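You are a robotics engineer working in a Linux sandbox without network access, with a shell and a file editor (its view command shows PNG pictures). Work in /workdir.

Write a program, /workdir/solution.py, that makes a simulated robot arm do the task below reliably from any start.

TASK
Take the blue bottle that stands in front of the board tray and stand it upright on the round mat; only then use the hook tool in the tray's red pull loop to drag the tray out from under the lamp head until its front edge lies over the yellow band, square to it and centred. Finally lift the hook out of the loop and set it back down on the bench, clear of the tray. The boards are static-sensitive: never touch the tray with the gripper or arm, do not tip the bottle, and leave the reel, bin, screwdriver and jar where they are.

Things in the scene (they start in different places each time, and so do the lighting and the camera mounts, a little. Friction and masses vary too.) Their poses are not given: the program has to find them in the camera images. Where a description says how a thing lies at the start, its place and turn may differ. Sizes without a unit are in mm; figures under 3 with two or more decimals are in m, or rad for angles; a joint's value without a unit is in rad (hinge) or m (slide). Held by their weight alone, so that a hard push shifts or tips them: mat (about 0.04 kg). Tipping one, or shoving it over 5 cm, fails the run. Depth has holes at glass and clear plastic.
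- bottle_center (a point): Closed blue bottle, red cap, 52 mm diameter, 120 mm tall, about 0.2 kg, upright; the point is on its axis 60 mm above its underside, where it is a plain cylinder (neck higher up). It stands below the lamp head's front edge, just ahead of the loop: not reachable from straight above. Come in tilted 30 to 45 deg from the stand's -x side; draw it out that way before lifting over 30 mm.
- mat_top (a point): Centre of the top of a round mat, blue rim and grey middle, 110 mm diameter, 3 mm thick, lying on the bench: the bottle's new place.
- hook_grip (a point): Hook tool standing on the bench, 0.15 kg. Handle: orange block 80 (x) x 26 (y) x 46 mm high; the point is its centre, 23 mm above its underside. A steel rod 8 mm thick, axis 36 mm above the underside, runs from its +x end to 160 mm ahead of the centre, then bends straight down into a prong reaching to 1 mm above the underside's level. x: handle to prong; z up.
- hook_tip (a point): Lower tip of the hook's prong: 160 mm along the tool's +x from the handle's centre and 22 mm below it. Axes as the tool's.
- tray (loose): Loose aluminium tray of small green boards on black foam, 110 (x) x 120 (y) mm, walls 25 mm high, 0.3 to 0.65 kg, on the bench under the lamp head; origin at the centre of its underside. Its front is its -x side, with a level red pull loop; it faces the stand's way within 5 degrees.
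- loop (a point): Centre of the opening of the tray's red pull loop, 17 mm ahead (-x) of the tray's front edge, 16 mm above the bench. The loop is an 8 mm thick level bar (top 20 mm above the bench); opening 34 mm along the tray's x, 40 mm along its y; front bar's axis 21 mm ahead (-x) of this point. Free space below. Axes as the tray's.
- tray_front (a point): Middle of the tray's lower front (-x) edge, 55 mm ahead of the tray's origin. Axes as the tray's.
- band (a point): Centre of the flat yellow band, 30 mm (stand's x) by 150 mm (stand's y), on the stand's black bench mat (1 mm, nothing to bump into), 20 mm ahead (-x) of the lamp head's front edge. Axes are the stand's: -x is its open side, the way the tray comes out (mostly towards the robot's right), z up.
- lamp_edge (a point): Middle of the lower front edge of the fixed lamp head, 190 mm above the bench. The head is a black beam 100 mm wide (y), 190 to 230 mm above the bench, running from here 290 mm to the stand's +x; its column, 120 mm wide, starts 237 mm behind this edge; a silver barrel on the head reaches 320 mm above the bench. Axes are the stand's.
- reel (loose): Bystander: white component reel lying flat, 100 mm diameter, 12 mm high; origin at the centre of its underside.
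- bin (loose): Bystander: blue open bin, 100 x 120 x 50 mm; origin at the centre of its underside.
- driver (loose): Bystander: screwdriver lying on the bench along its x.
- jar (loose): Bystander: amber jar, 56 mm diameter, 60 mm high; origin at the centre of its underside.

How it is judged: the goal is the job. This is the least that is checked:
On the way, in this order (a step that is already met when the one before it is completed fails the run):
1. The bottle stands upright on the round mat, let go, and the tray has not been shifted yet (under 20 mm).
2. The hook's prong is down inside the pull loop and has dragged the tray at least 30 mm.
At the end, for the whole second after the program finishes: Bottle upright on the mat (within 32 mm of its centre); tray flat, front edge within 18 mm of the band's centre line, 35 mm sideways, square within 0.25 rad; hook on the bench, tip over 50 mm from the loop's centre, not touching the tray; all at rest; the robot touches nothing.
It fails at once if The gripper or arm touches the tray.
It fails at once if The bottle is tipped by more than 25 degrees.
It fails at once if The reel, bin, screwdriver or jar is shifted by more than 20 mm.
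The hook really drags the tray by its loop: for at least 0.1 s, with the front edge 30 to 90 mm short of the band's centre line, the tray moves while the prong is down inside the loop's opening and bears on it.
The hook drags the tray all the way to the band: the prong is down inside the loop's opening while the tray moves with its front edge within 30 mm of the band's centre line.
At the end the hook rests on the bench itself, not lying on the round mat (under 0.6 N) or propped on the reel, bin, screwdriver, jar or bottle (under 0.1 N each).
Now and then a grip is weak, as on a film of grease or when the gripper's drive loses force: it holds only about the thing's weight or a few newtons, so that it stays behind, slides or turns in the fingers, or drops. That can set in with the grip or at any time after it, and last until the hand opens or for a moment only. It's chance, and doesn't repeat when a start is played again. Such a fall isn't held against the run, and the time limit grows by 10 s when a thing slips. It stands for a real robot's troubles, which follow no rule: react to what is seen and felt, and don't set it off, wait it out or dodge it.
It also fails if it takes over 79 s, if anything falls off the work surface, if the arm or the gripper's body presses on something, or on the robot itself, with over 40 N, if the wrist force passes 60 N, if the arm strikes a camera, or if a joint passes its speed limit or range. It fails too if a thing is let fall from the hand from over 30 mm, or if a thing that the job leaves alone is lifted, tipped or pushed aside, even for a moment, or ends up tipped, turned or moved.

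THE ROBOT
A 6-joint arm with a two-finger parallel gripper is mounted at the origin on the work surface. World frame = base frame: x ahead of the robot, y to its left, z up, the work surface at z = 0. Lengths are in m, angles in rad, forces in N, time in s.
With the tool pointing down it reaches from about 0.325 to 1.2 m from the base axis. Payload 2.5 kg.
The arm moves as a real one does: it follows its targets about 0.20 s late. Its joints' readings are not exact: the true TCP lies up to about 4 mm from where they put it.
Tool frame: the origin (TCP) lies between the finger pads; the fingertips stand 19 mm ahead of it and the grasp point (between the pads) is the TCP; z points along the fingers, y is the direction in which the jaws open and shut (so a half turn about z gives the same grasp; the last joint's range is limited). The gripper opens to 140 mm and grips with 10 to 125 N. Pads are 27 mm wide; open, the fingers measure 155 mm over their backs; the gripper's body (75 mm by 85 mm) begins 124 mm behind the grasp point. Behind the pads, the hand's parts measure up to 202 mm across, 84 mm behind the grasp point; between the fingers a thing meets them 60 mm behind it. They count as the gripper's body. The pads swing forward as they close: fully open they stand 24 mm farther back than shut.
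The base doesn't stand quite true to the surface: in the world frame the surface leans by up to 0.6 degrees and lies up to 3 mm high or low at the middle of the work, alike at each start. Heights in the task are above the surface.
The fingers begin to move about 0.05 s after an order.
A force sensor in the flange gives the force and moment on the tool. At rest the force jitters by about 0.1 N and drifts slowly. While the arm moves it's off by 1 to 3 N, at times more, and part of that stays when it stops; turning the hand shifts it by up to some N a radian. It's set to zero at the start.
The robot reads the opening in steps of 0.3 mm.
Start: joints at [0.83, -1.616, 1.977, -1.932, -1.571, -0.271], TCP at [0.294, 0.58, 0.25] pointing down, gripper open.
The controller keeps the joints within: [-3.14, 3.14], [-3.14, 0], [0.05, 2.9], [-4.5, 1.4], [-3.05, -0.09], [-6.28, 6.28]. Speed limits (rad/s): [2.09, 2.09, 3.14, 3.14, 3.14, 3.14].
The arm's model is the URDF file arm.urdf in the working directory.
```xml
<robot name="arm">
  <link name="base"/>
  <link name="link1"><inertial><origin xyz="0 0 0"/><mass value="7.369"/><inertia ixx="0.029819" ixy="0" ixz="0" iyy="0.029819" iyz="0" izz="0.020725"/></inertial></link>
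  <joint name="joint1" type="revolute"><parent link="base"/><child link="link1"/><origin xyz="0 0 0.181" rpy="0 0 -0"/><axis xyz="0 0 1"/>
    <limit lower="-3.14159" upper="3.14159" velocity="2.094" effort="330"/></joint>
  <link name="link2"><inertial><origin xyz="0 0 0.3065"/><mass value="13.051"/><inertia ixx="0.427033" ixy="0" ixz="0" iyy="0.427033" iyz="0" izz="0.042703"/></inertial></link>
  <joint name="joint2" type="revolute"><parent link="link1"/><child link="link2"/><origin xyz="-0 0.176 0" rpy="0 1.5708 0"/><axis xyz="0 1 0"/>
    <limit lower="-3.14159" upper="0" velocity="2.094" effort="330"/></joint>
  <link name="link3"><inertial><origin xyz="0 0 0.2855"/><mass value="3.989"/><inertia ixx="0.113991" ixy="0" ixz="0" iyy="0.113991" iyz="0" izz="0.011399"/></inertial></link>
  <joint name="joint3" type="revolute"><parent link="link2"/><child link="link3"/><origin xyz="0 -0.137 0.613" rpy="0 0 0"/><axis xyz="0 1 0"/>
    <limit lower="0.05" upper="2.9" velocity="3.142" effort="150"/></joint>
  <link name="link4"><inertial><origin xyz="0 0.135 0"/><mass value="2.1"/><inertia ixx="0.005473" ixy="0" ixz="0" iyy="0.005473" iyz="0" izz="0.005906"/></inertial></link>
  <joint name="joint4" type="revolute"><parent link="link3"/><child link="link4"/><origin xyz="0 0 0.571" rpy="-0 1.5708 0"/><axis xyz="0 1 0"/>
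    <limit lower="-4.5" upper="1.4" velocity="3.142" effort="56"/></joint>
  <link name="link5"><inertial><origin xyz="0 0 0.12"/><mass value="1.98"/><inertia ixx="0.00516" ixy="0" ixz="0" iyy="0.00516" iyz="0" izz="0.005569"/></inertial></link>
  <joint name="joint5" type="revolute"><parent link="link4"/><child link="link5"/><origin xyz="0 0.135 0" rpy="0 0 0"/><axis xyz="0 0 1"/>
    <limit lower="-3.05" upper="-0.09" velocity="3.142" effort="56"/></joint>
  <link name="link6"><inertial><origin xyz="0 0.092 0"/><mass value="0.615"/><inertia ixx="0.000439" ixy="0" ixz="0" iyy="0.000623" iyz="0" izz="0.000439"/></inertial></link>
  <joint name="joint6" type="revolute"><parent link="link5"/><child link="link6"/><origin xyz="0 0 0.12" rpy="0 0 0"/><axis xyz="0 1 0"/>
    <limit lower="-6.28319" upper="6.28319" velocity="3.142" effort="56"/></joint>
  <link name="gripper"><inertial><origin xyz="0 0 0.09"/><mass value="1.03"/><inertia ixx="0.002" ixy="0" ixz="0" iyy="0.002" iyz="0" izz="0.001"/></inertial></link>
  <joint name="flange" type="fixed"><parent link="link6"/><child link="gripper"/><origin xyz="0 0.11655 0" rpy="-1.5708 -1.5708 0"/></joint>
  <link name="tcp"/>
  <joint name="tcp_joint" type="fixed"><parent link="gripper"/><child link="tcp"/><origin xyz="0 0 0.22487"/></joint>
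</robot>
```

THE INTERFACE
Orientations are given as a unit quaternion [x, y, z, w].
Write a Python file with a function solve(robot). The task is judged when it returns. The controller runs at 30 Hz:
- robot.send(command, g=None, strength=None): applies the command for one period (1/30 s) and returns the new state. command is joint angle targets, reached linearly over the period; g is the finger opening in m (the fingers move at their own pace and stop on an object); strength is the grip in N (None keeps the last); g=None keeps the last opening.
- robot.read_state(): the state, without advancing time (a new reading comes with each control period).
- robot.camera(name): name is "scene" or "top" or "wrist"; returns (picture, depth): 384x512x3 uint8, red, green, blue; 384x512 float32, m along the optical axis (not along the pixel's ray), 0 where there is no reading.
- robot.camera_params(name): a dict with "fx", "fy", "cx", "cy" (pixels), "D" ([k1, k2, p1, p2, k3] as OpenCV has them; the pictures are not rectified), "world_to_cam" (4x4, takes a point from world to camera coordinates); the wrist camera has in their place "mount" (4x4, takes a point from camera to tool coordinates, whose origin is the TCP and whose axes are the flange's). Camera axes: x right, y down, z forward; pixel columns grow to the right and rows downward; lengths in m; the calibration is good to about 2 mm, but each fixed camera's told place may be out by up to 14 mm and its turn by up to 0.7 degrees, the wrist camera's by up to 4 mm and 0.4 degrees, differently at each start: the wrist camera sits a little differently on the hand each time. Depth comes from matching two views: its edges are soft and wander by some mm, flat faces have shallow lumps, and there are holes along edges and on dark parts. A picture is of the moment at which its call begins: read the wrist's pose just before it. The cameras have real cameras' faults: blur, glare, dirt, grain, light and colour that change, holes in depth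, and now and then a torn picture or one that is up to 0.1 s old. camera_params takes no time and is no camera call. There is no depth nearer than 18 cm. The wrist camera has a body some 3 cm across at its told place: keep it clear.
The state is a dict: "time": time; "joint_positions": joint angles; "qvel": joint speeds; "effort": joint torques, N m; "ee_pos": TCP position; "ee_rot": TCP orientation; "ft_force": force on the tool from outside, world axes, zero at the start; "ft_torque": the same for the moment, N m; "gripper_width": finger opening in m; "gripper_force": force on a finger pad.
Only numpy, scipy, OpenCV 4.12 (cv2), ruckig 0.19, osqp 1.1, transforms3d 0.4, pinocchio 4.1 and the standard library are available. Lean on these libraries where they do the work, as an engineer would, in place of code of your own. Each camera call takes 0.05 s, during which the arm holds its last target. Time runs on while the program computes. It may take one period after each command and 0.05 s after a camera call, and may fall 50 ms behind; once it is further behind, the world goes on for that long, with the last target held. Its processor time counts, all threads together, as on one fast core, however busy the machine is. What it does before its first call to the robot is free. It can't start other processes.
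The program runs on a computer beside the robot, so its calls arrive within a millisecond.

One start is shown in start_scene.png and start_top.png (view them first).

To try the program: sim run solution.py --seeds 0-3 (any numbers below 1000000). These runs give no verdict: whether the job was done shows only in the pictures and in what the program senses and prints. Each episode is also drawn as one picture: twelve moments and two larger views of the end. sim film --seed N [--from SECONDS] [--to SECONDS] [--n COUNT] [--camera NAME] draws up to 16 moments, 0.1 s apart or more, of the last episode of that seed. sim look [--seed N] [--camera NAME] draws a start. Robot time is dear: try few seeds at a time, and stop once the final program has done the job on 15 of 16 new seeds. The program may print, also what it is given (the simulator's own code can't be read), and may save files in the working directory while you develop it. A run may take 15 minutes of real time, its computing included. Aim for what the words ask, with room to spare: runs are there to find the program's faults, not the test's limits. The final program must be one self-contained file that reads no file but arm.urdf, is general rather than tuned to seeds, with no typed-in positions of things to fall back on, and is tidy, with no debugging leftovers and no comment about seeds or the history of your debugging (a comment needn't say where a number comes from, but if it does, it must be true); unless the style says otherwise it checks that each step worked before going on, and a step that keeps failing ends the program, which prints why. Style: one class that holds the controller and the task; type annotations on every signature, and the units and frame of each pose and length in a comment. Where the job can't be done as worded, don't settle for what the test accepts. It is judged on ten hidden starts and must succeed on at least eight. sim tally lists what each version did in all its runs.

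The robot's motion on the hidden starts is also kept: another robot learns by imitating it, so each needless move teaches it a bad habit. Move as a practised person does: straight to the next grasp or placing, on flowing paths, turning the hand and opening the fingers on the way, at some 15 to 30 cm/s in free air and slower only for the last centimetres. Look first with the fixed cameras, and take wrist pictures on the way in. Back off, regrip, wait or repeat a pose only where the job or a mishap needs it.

View /workdir/start_scene.png

View /workdir/start_top.png

```bash
cd /workdir; ls -la; sim --help; sim run --help; sim look --help; sim film --help; nproc; python3 -V; python3 -c "import matplotlib"
```

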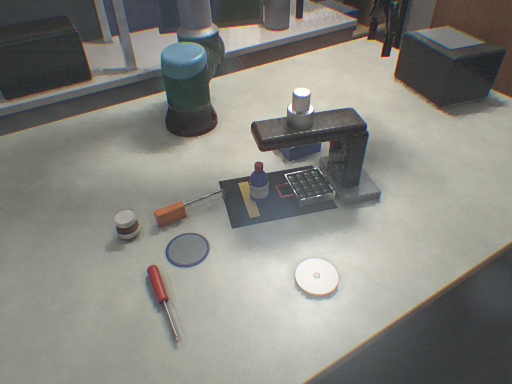

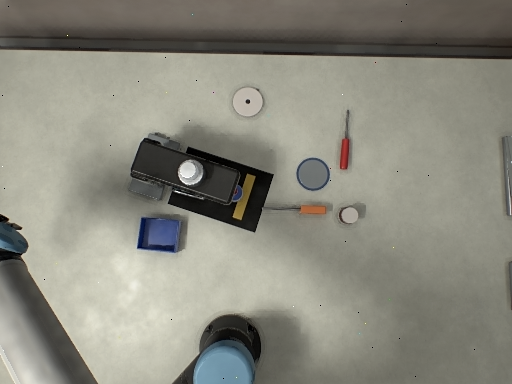

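```text
total 524
drwxr-xr-x  3 agent agent   4096 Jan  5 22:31 .
drwxr-xr-x 23 root  root    4096 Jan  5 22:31 ..
-rw-r--r--  1 agent agent   2862 Jan  1  1970 arm.urdf
drwxr-xr-x  2 agent agent   4096 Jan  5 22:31 pics
-rw-r--r--  1 agent agent 300476 Jan  1  1970 start_scene.png
-rw-r--r--  1 agent agent 214651 Jan  1  1970 start_top.png
usage: sim [-h] {run,look,film,tally} ...

positional arguments:
  {run,look,film,tally}

options:
  -h, --help            show this help message and exit
usage: sim run [-h] [--seeds SEEDS] [--film] program

positional arguments:
  program

options:
  -h, --help     show this help message and exit
  --seeds SEEDS
  --film
usage: sim look [-h] [--seed SEED] [--camera CAMERA]

options:
  -h, --help       show this help message and exit
  --seed SEED
  --camera CAMERA
usage: sim film [-h] [--seed SEED] [--from START] [--to STOP] [--n N]
                [--camera CAMERA]

options:
  -h, --help       show this help message and exit
  --seed SEED
  --from START
  --to STOP
  --n N
  --camera CAMERA
4
Python 3.13.15
Traceback (most recent call last):
  File "<string>", line 1, in <module>
    import matplotlib
ModuleNotFoundError: No module named 'matplotlib'
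```

```bash
cd /workdir; for s in 1 2 3 4 5 6; do sim look --seed $s --camera top; sim look --seed $s --camera scene; done; sim look --seed 1 --camera wrist; ls pics; sim tally
mkdir -p data
cat > grab.py <<'E'
import numpy as np, pickle, time
def solve(robot):
    d={'state':robot.read_state()}
    for n in ('scene','top','wrist'):
        d[n]=[robot.camera(n) for _ in range(3)]
        d[n+'_p']=robot.camera_params(n)
        print(n,d[n+'_p'])
    print(d['state'])
    pickle.dump(d,open('data/g_%d.pkl'%int(time.time()*1000),'wb'))
E
time sim run grab.py --seeds 0; ls data
```

```text
picture: /workdir/pics/look_1.png
picture: /workdir/pics/look_2.png
picture: /workdir/pics/look_3.png
picture: /workdir/pics/look_4.png
picture: /workdir/pics/look_5.png
picture: /workdir/pics/look_6.png
picture: /workdir/pics/look_7.png
picture: /workdir/pics/look_8.png
picture: /workdir/pics/look_9.png
picture: /workdir/pics/look_10.png
picture: /workdir/pics/look_11.png
picture: /workdir/pics/look_12.png
picture: /workdir/pics/look_13.png
look_1.png
look_10.png
look_11.png
look_12.png
look_13.png
look_2.png
look_3.png
look_4.png
look_5.png
look_6.png
look_7.png
look_8.png
look_9.png
no runs yet
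seed 0: ran (1.75 s)
  peaks (forces smoothed over 0.04 s; joint_speed as a share of its limit): {'wrist_N': 0.03, 'joint_speed': 0.0}
  printed:
    scene {'fx': 391.672, 'fy': 391.672, 'cx': 253.02800000000002, 'cy': 173.652, 'D': array([0., 0., 0., 0., 0.]), 'world_to_cam': array([[ 0.51972567,  0.85425904,  0.01125692, -0.23241387],
           [ 0.57252399, -0.33847955, -0.74675824, -0.20954252],
           [-0.63411474,  0.39455428, -0.66500031,  1.45202673],
           [ 0.        ,  0.        ,  0.        ,  1.        ]])}
    top {'fx': 395.35200000000003, 'fy': 395.35200000000003, 'cx': 253.036, 'cy': 173.66, 'D': array([0., 0., 0., 0., 0.]), 'world_to_cam': array([[-1.30100962e-02, -9.99913228e-01, -2.06722110e-03,
            -5.14164538e-02],
           [-9.90026795e-01,  1.31714395e-02, -1.40262107e-01,
             5.47745432e-01],
           [ 1.40277165e-01,  2.21780777e-04, -9.90112250e-01,
             1.19878671e+00],
           [ 0.00000000e+00,  0.00000000e+00,  0.00000000e+00,
             1.00000000e+00]])}
    wrist {'fx': 314.072, 'fy': 313.608, 'cx': 260.036, 'cy': 191.148, 'D': array([-0.05141,  0.06352,  0.00013,  0.00172, -0.0223 ]), 'mount': array([[-8.53925427e-05, -9.73562745e-01, -2.28419732e-01,
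             7.69739778e-02],
           [ 9.99999980e-01, -1.24130951e-04,  1.55226208e-04,
             1.01546065e-02],
           [-1.79476412e-04, -2.28419714e-01,  9.73562736e-01,
            -2.04502799e-01],
           [ 0.00000000e+00,  0.00000000e+00,  0.00000000e+00,
             1.00000000e+00]])}
    {'time': 0.0, 'joint_positions': array([ 0.82999376, -1.61630323,  1.97741202, -1.93189754, -1.57079991,
           -0.27101649]), 'qvel': array([ 0.00022883, -0.00036495, -0.00128292,  0.00010555, -0.00104907,
            0.00043139]), 'effort': array([ 3.11759728e-01, -4.06231722e+01, -4.45305518e+01, -4.31410355e+00,
           -1.04754438e-02,  2.65068709e-02]), 'ee_pos': array([0.29426905, 0.5795811 , 0.25020748]), 'ee_rot': array([ 8.52260392e-01,  5.23117792e-01, -3.14644467e-06,  2.76667056e-06]), 'ft_force': array([0., 0., 0.]), 'ft_torque': array([-3.53822738e-05, -4.97839896e-04,  3.01148531e-04]), 'gripper_force': 0.0, 'gripper_width': 0.14014000000000001}
1 run
g_1799188324395.pkl

real	0m4.236s
user	0m0.021s
sys	0m0.004s
```

```bash
cd /workdir; python3 -c "
import cv2,numpy as np
I=[cv2.imread('pics/look_%d.png'%i) for i in range(1,14)]
print(I[0].shape)
cv2.imwrite('m1.png',np.vstack([np.hstack(I[0:6:2]),np.hstack(I[1:6:2])]))
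cv2.imwrite('m2.png',np.vstack([np.hstack(I[6:12:2]),np.hstack(I[7:12:2])]))
"
```

View /workdir/m1.png

View /workdir/m2.png

View /workdir/pics/look_13.png

```text
(384, 512, 3)
```

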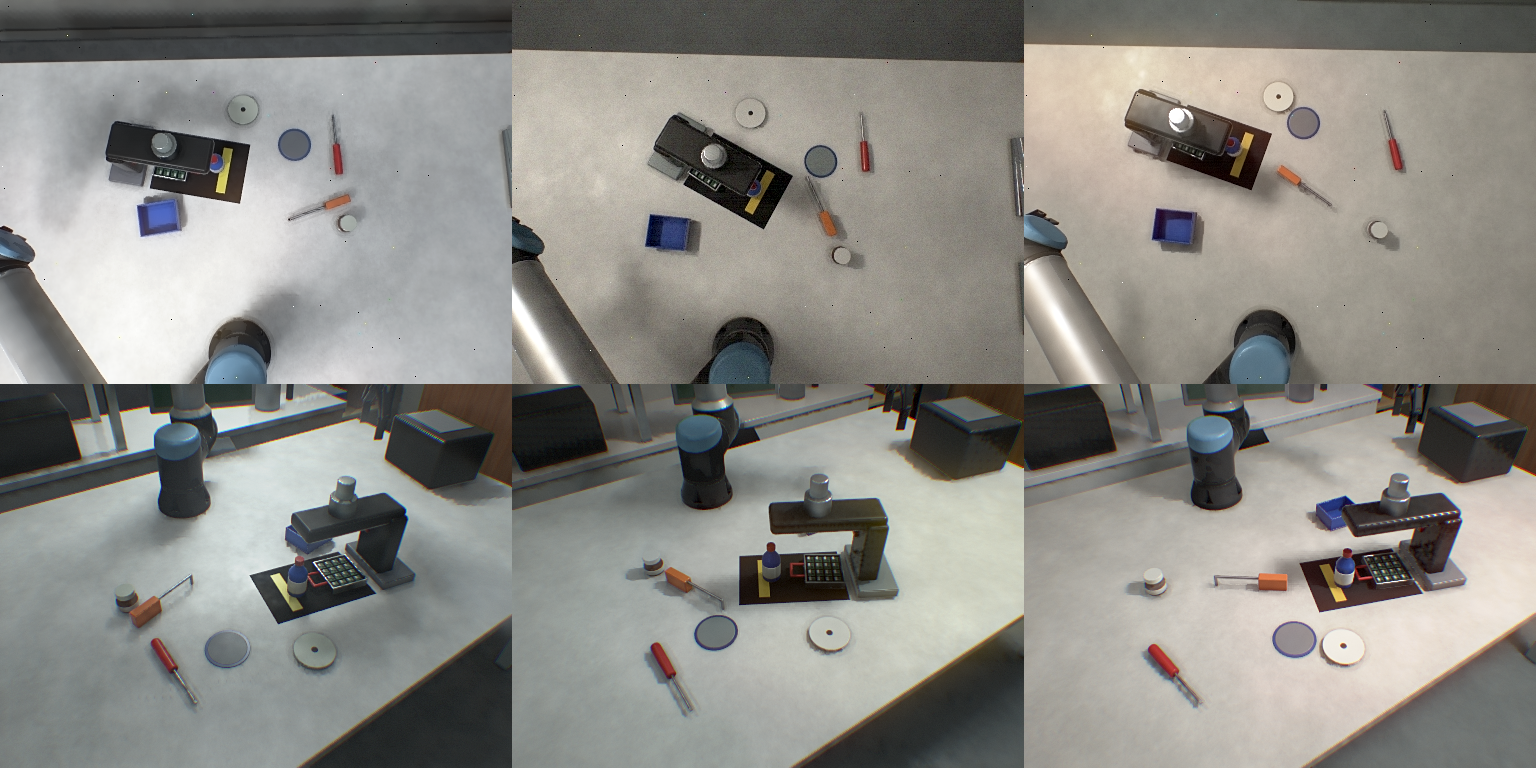

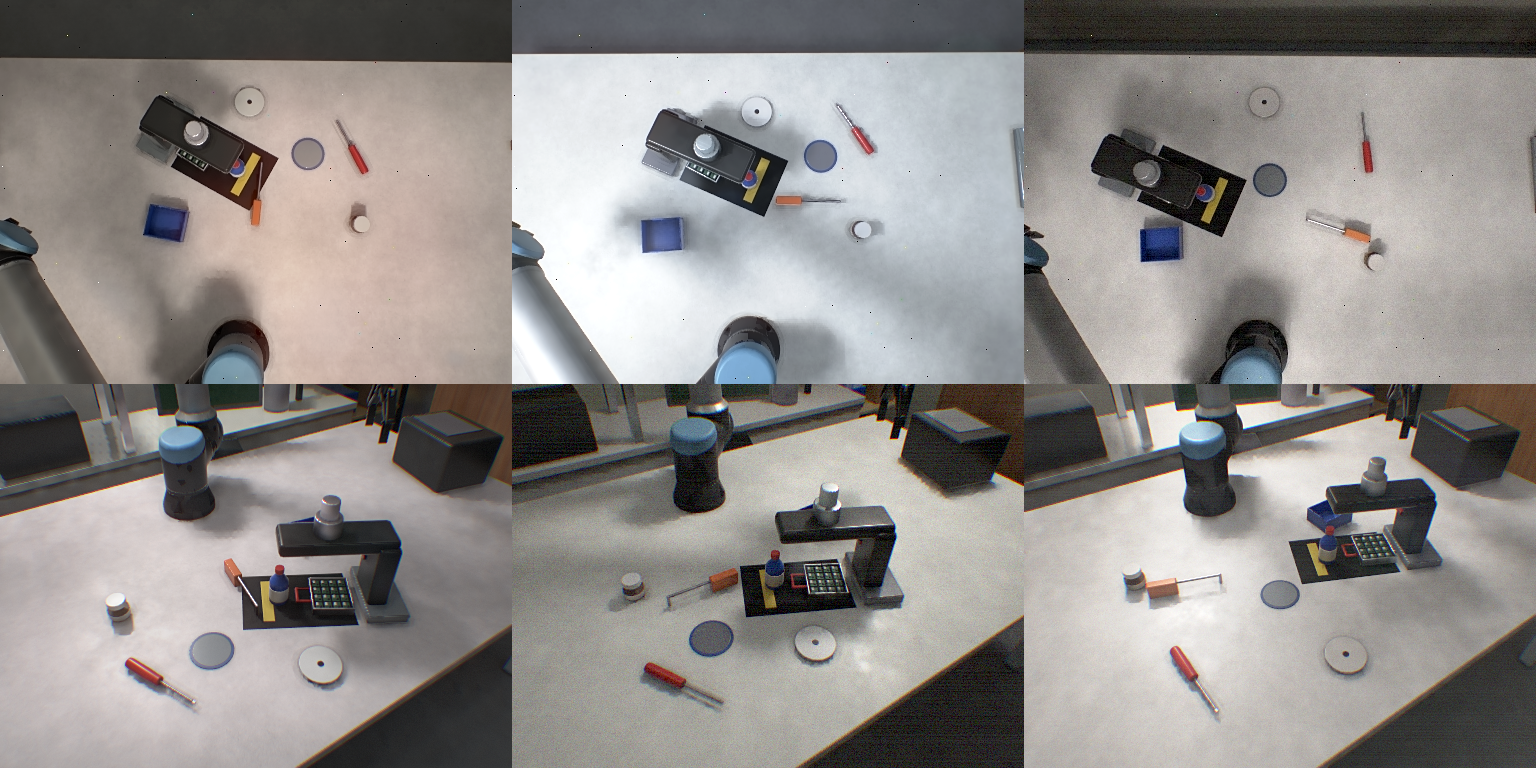

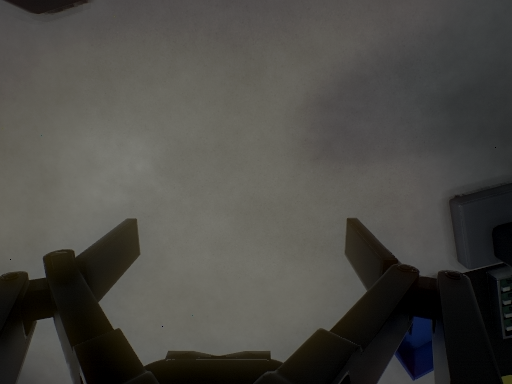

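```bash
cd /workdir; mkdir -p looks; for s in $(seq 7 36); do p=$(sim look --seed $s --camera top | cut -d' ' -f2); mv $p looks/top_$s.png; done
python3 -c "
import cv2,numpy as np
I=[cv2.putText(cv2.imread('looks/top_%d.png'%i)[50:300,80:410].copy(),str(i),(5,240),0,.7,(0,0,255),2) for i in range(7,37)]
cv2.imwrite('m1.png',np.vstack([np.hstack(I[k:k+6]) for k in range(0,30,6)]))
import pickle,glob
d=pickle.load(open(glob.glob('data/g_*')[0],'rb'))
out=[]
for n in ('scene','top'):
    p=d[n+'_p'];im,z=d[n][0]
    v,u=np.mgrid[:384,:512]
    P=np.dstack([(u-p['cx'])/p['fx']*z,(v-p['cy'])/p['fy']*z,z])
    T=np.linalg.inv(p['world_to_cam']);W=P@T[:3,:3].T+T[:3,3];print(T[:3,3])
    h=cv2.applyColorMap(np.clip((W[...,2]+.03)/.15*255,0,255).astype('uint8'),cv2.COLORMAP_TURBO);h[z==0]=0
    out.append(np.hstack([im[...,::-1],h]))
cv2.imwrite('m2.png',cv2.resize(np.vstack(out),None,fx=1.9,fy=1.9))
"
```

View /workdir/m1.png

View /workdir/m2.png

```text
[ 1.16151113 -0.44528757  0.81173688]
[ 0.37345132 -0.05889246  1.26365504]
```

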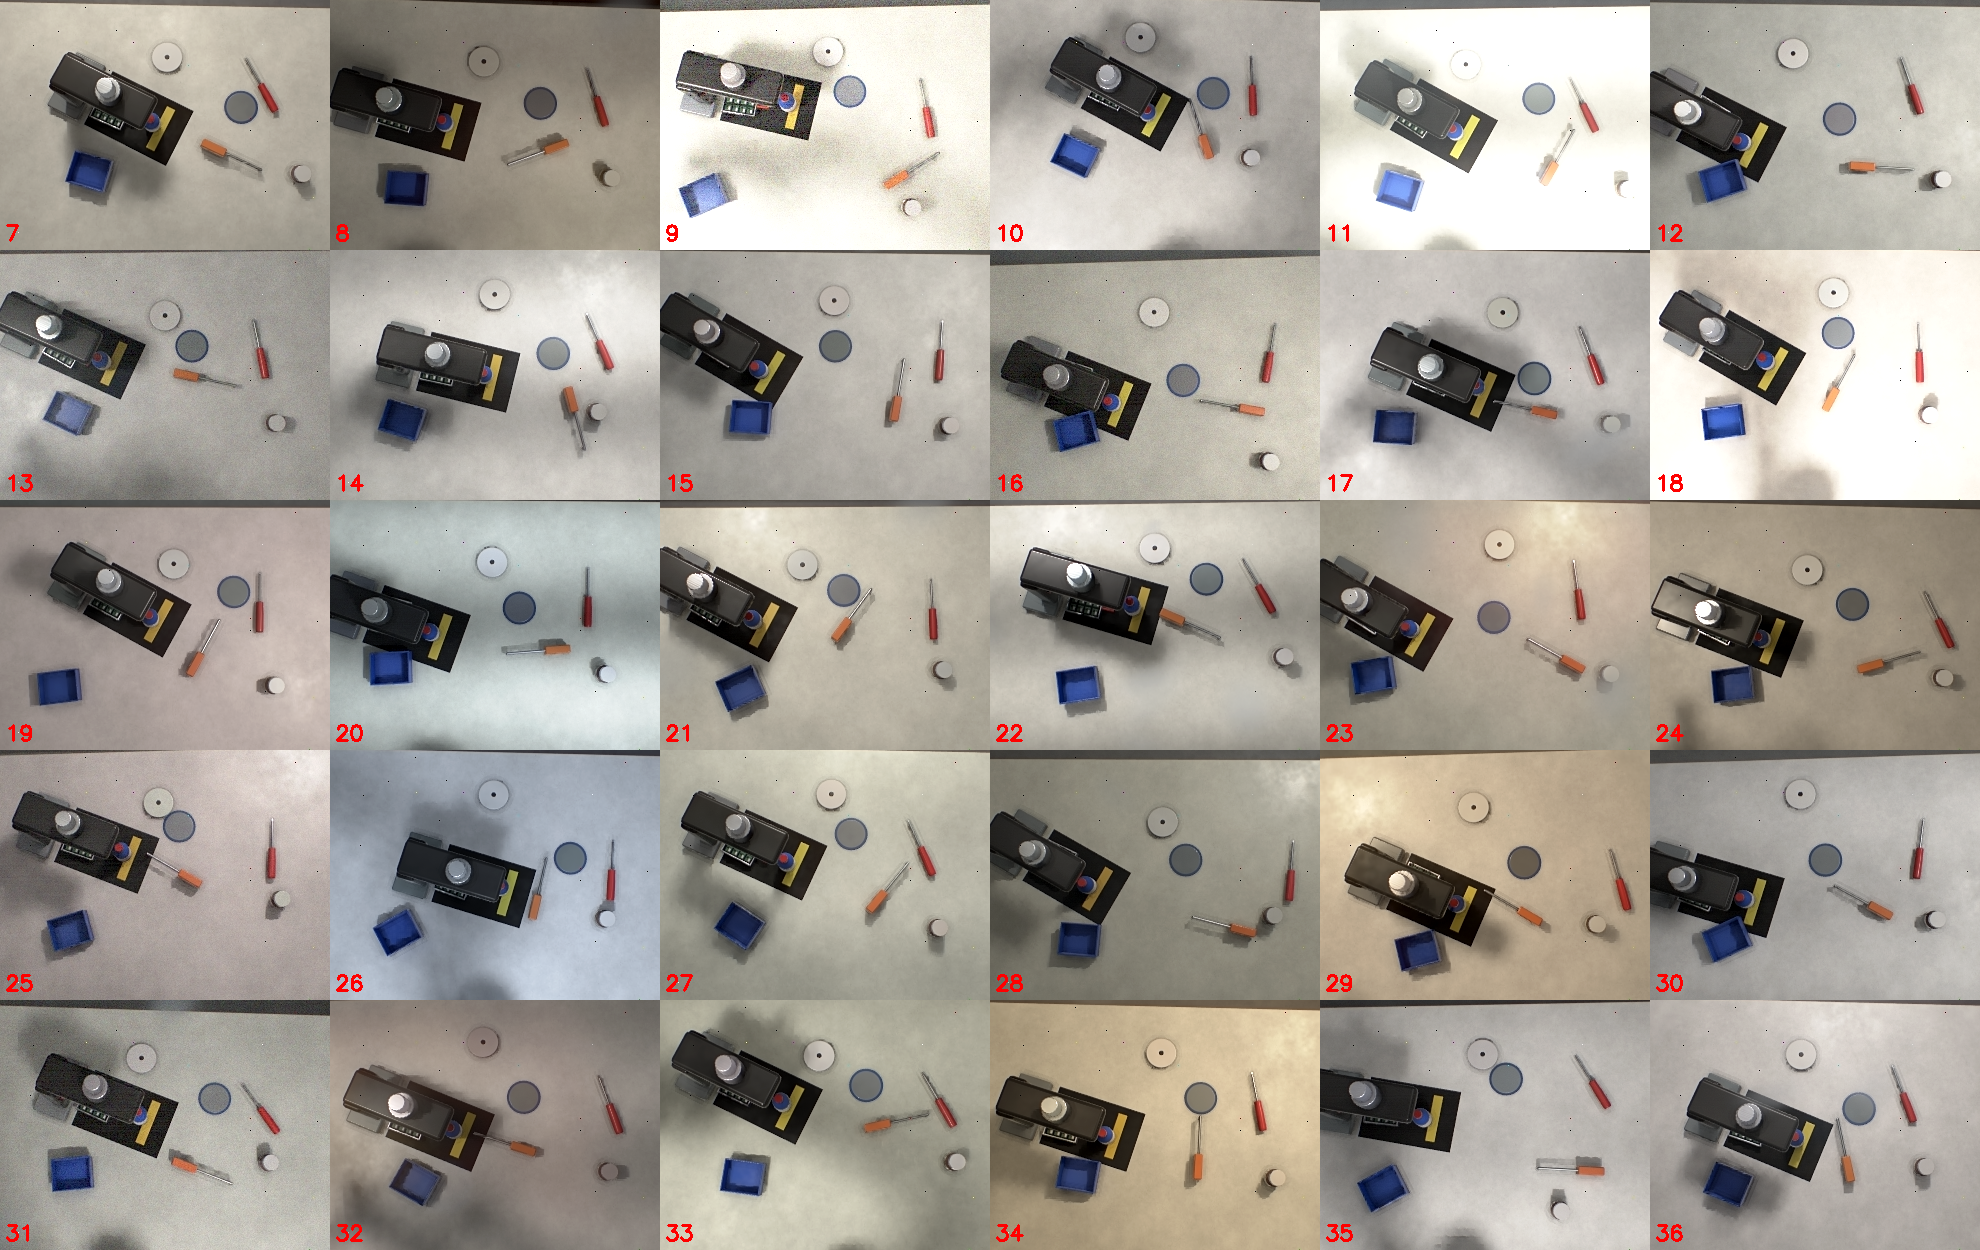

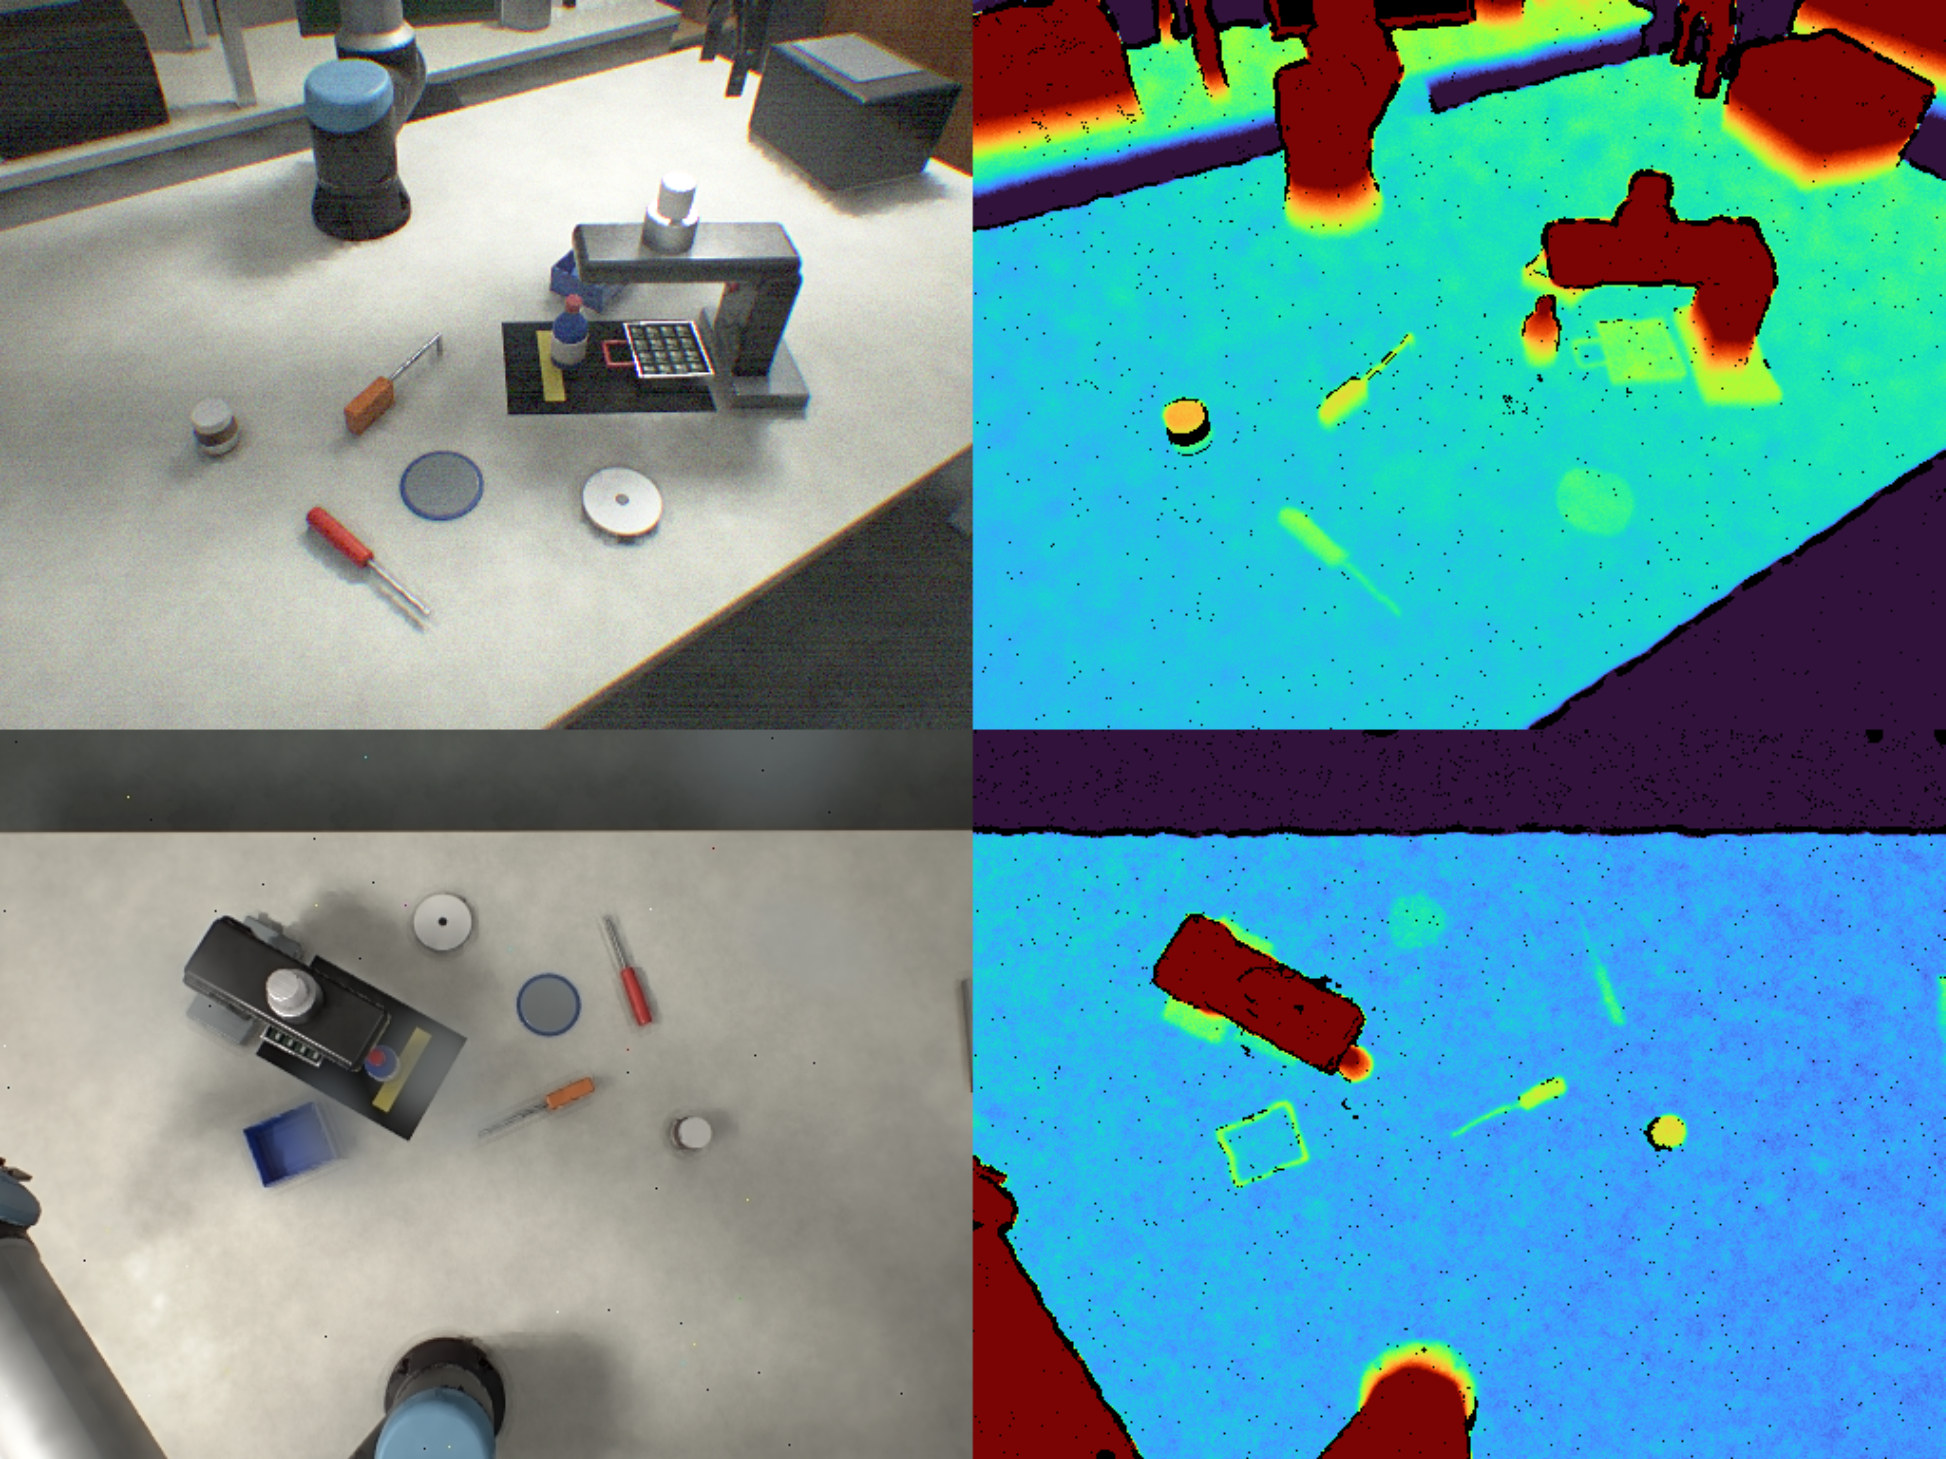

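```bash
cd /workdir; mv data/g_1*.pkl data/s0.pkl; sed -i 's/range(3)/range(2)/; /print/d' grab.py
for s in 2 4 9 11 13 14 16 17 22 32; do sim run grab.py --seeds $s | head -1; mv data/g_1*.pkl data/s$s.pkl; done
python3 -c "
import cv2,numpy as np,pickle
np.set_printoptions(precision=4,suppress=True)
S=[0,2,4,9,11,13,14,16,17,22,32]
D=[pickle.load(open('data/s%d.pkl'%s,'rb')) for s in S]
for d in D: print(d['wrist_p']['mount'][:3,3],d['wrist_p']['mount'][:3,2],np.linalg.inv(d['top_p']['world_to_cam'])[:3,3],np.linalg.inv(d['scene_p']['world_to_cam'])[:3,3],d['wrist_p']['fx'])
D.append(D[0])
I=[d['wrist'][0][0][...,::-1] for d in D]
cv2.imwrite('m1.png',np.vstack([np.hstack(I[k:k+4]) for k in range(0,12,4)]))
I=[cv2.resize(d['scene'][0][0][90:290,130:400,::-1],None,fx=1.9,fy=1.9) for d in D]
cv2.imwrite('m2.png',np.vstack([np.hstack(I[k:k+4]) for k in range(0,12,4)]))
"
```

View /workdir/m1.png

View /workdir/m2.png

```text
seed 2: ran (1.6 s)
seed 4: ran (1.6 s)
seed 9: ran (1.6 s)
seed 11: ran (1.6 s)
seed 13: ran (1.6 s)
seed 14: ran (1.6 s)
seed 16: ran (1.6 s)
seed 17: ran (1.6 s)
seed 22: ran (1.6 s)
seed 32: ran (1.6 s)
[ 0.077   0.0102 -0.2045] [-0.2284  0.0002  0.9736] [ 0.3735 -0.0589  1.2637] [ 1.1615 -0.4453  0.8117] 314.072
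[ 0.077   0.0101 -0.2045] [-0.2284  0.0002  0.9736] [ 0.3633 -0.0331  1.2949] [ 1.1778 -0.4312  0.7888] 314.072
[ 0.077   0.0102 -0.2045] [-0.2284  0.0002  0.9736] [ 0.3493 -0.0591  1.2765] [ 1.176  -0.4237  0.7985] 314.072
[ 0.077   0.0102 -0.2045] [-0.2284  0.0002  0.9736] [ 0.3655 -0.0442  1.287 ] [ 1.1643 -0.4338  0.7807] 314.072
[ 0.077   0.0101 -0.2045] [-0.2284  0.0002  0.9736] [ 0.3527 -0.0563  1.2921] [ 1.1549 -0.4267  0.7907] 314.072
[ 0.077   0.0102 -0.2045] [-0.2284  0.0002  0.9736] [ 0.385  -0.0484  1.2913] [ 1.1828 -0.4395  0.796 ] 314.072
[ 0.077   0.0102 -0.2045] [-0.2284  0.0002  0.9736] [ 0.3801 -0.0413  1.2801] [ 1.1781 -0.449   0.7863] 314.072
[ 0.077   0.0102 -0.2045] [-0.2284  0.0002  0.9736] [ 0.3537 -0.0695  1.2843] [ 1.1885 -0.4419  0.7734] 314.072
[ 0.077   0.0101 -0.2045] [-0.2284  0.0002  0.9736] [ 0.3836 -0.0332  1.2703] [ 1.1786 -0.4516  0.7943] 314.072
[ 0.077   0.0102 -0.2045] [-0.2284  0.0002  0.9736] [ 0.3494 -0.0635  1.2611] [ 1.1697 -0.4215  0.7973] 314.072
[ 0.077   0.0102 -0.2045] [-0.2284  0.0002  0.9736] [ 0.3756 -0.0442  1.2736] [ 1.1913 -0.4415  0.7906] 314.072
```

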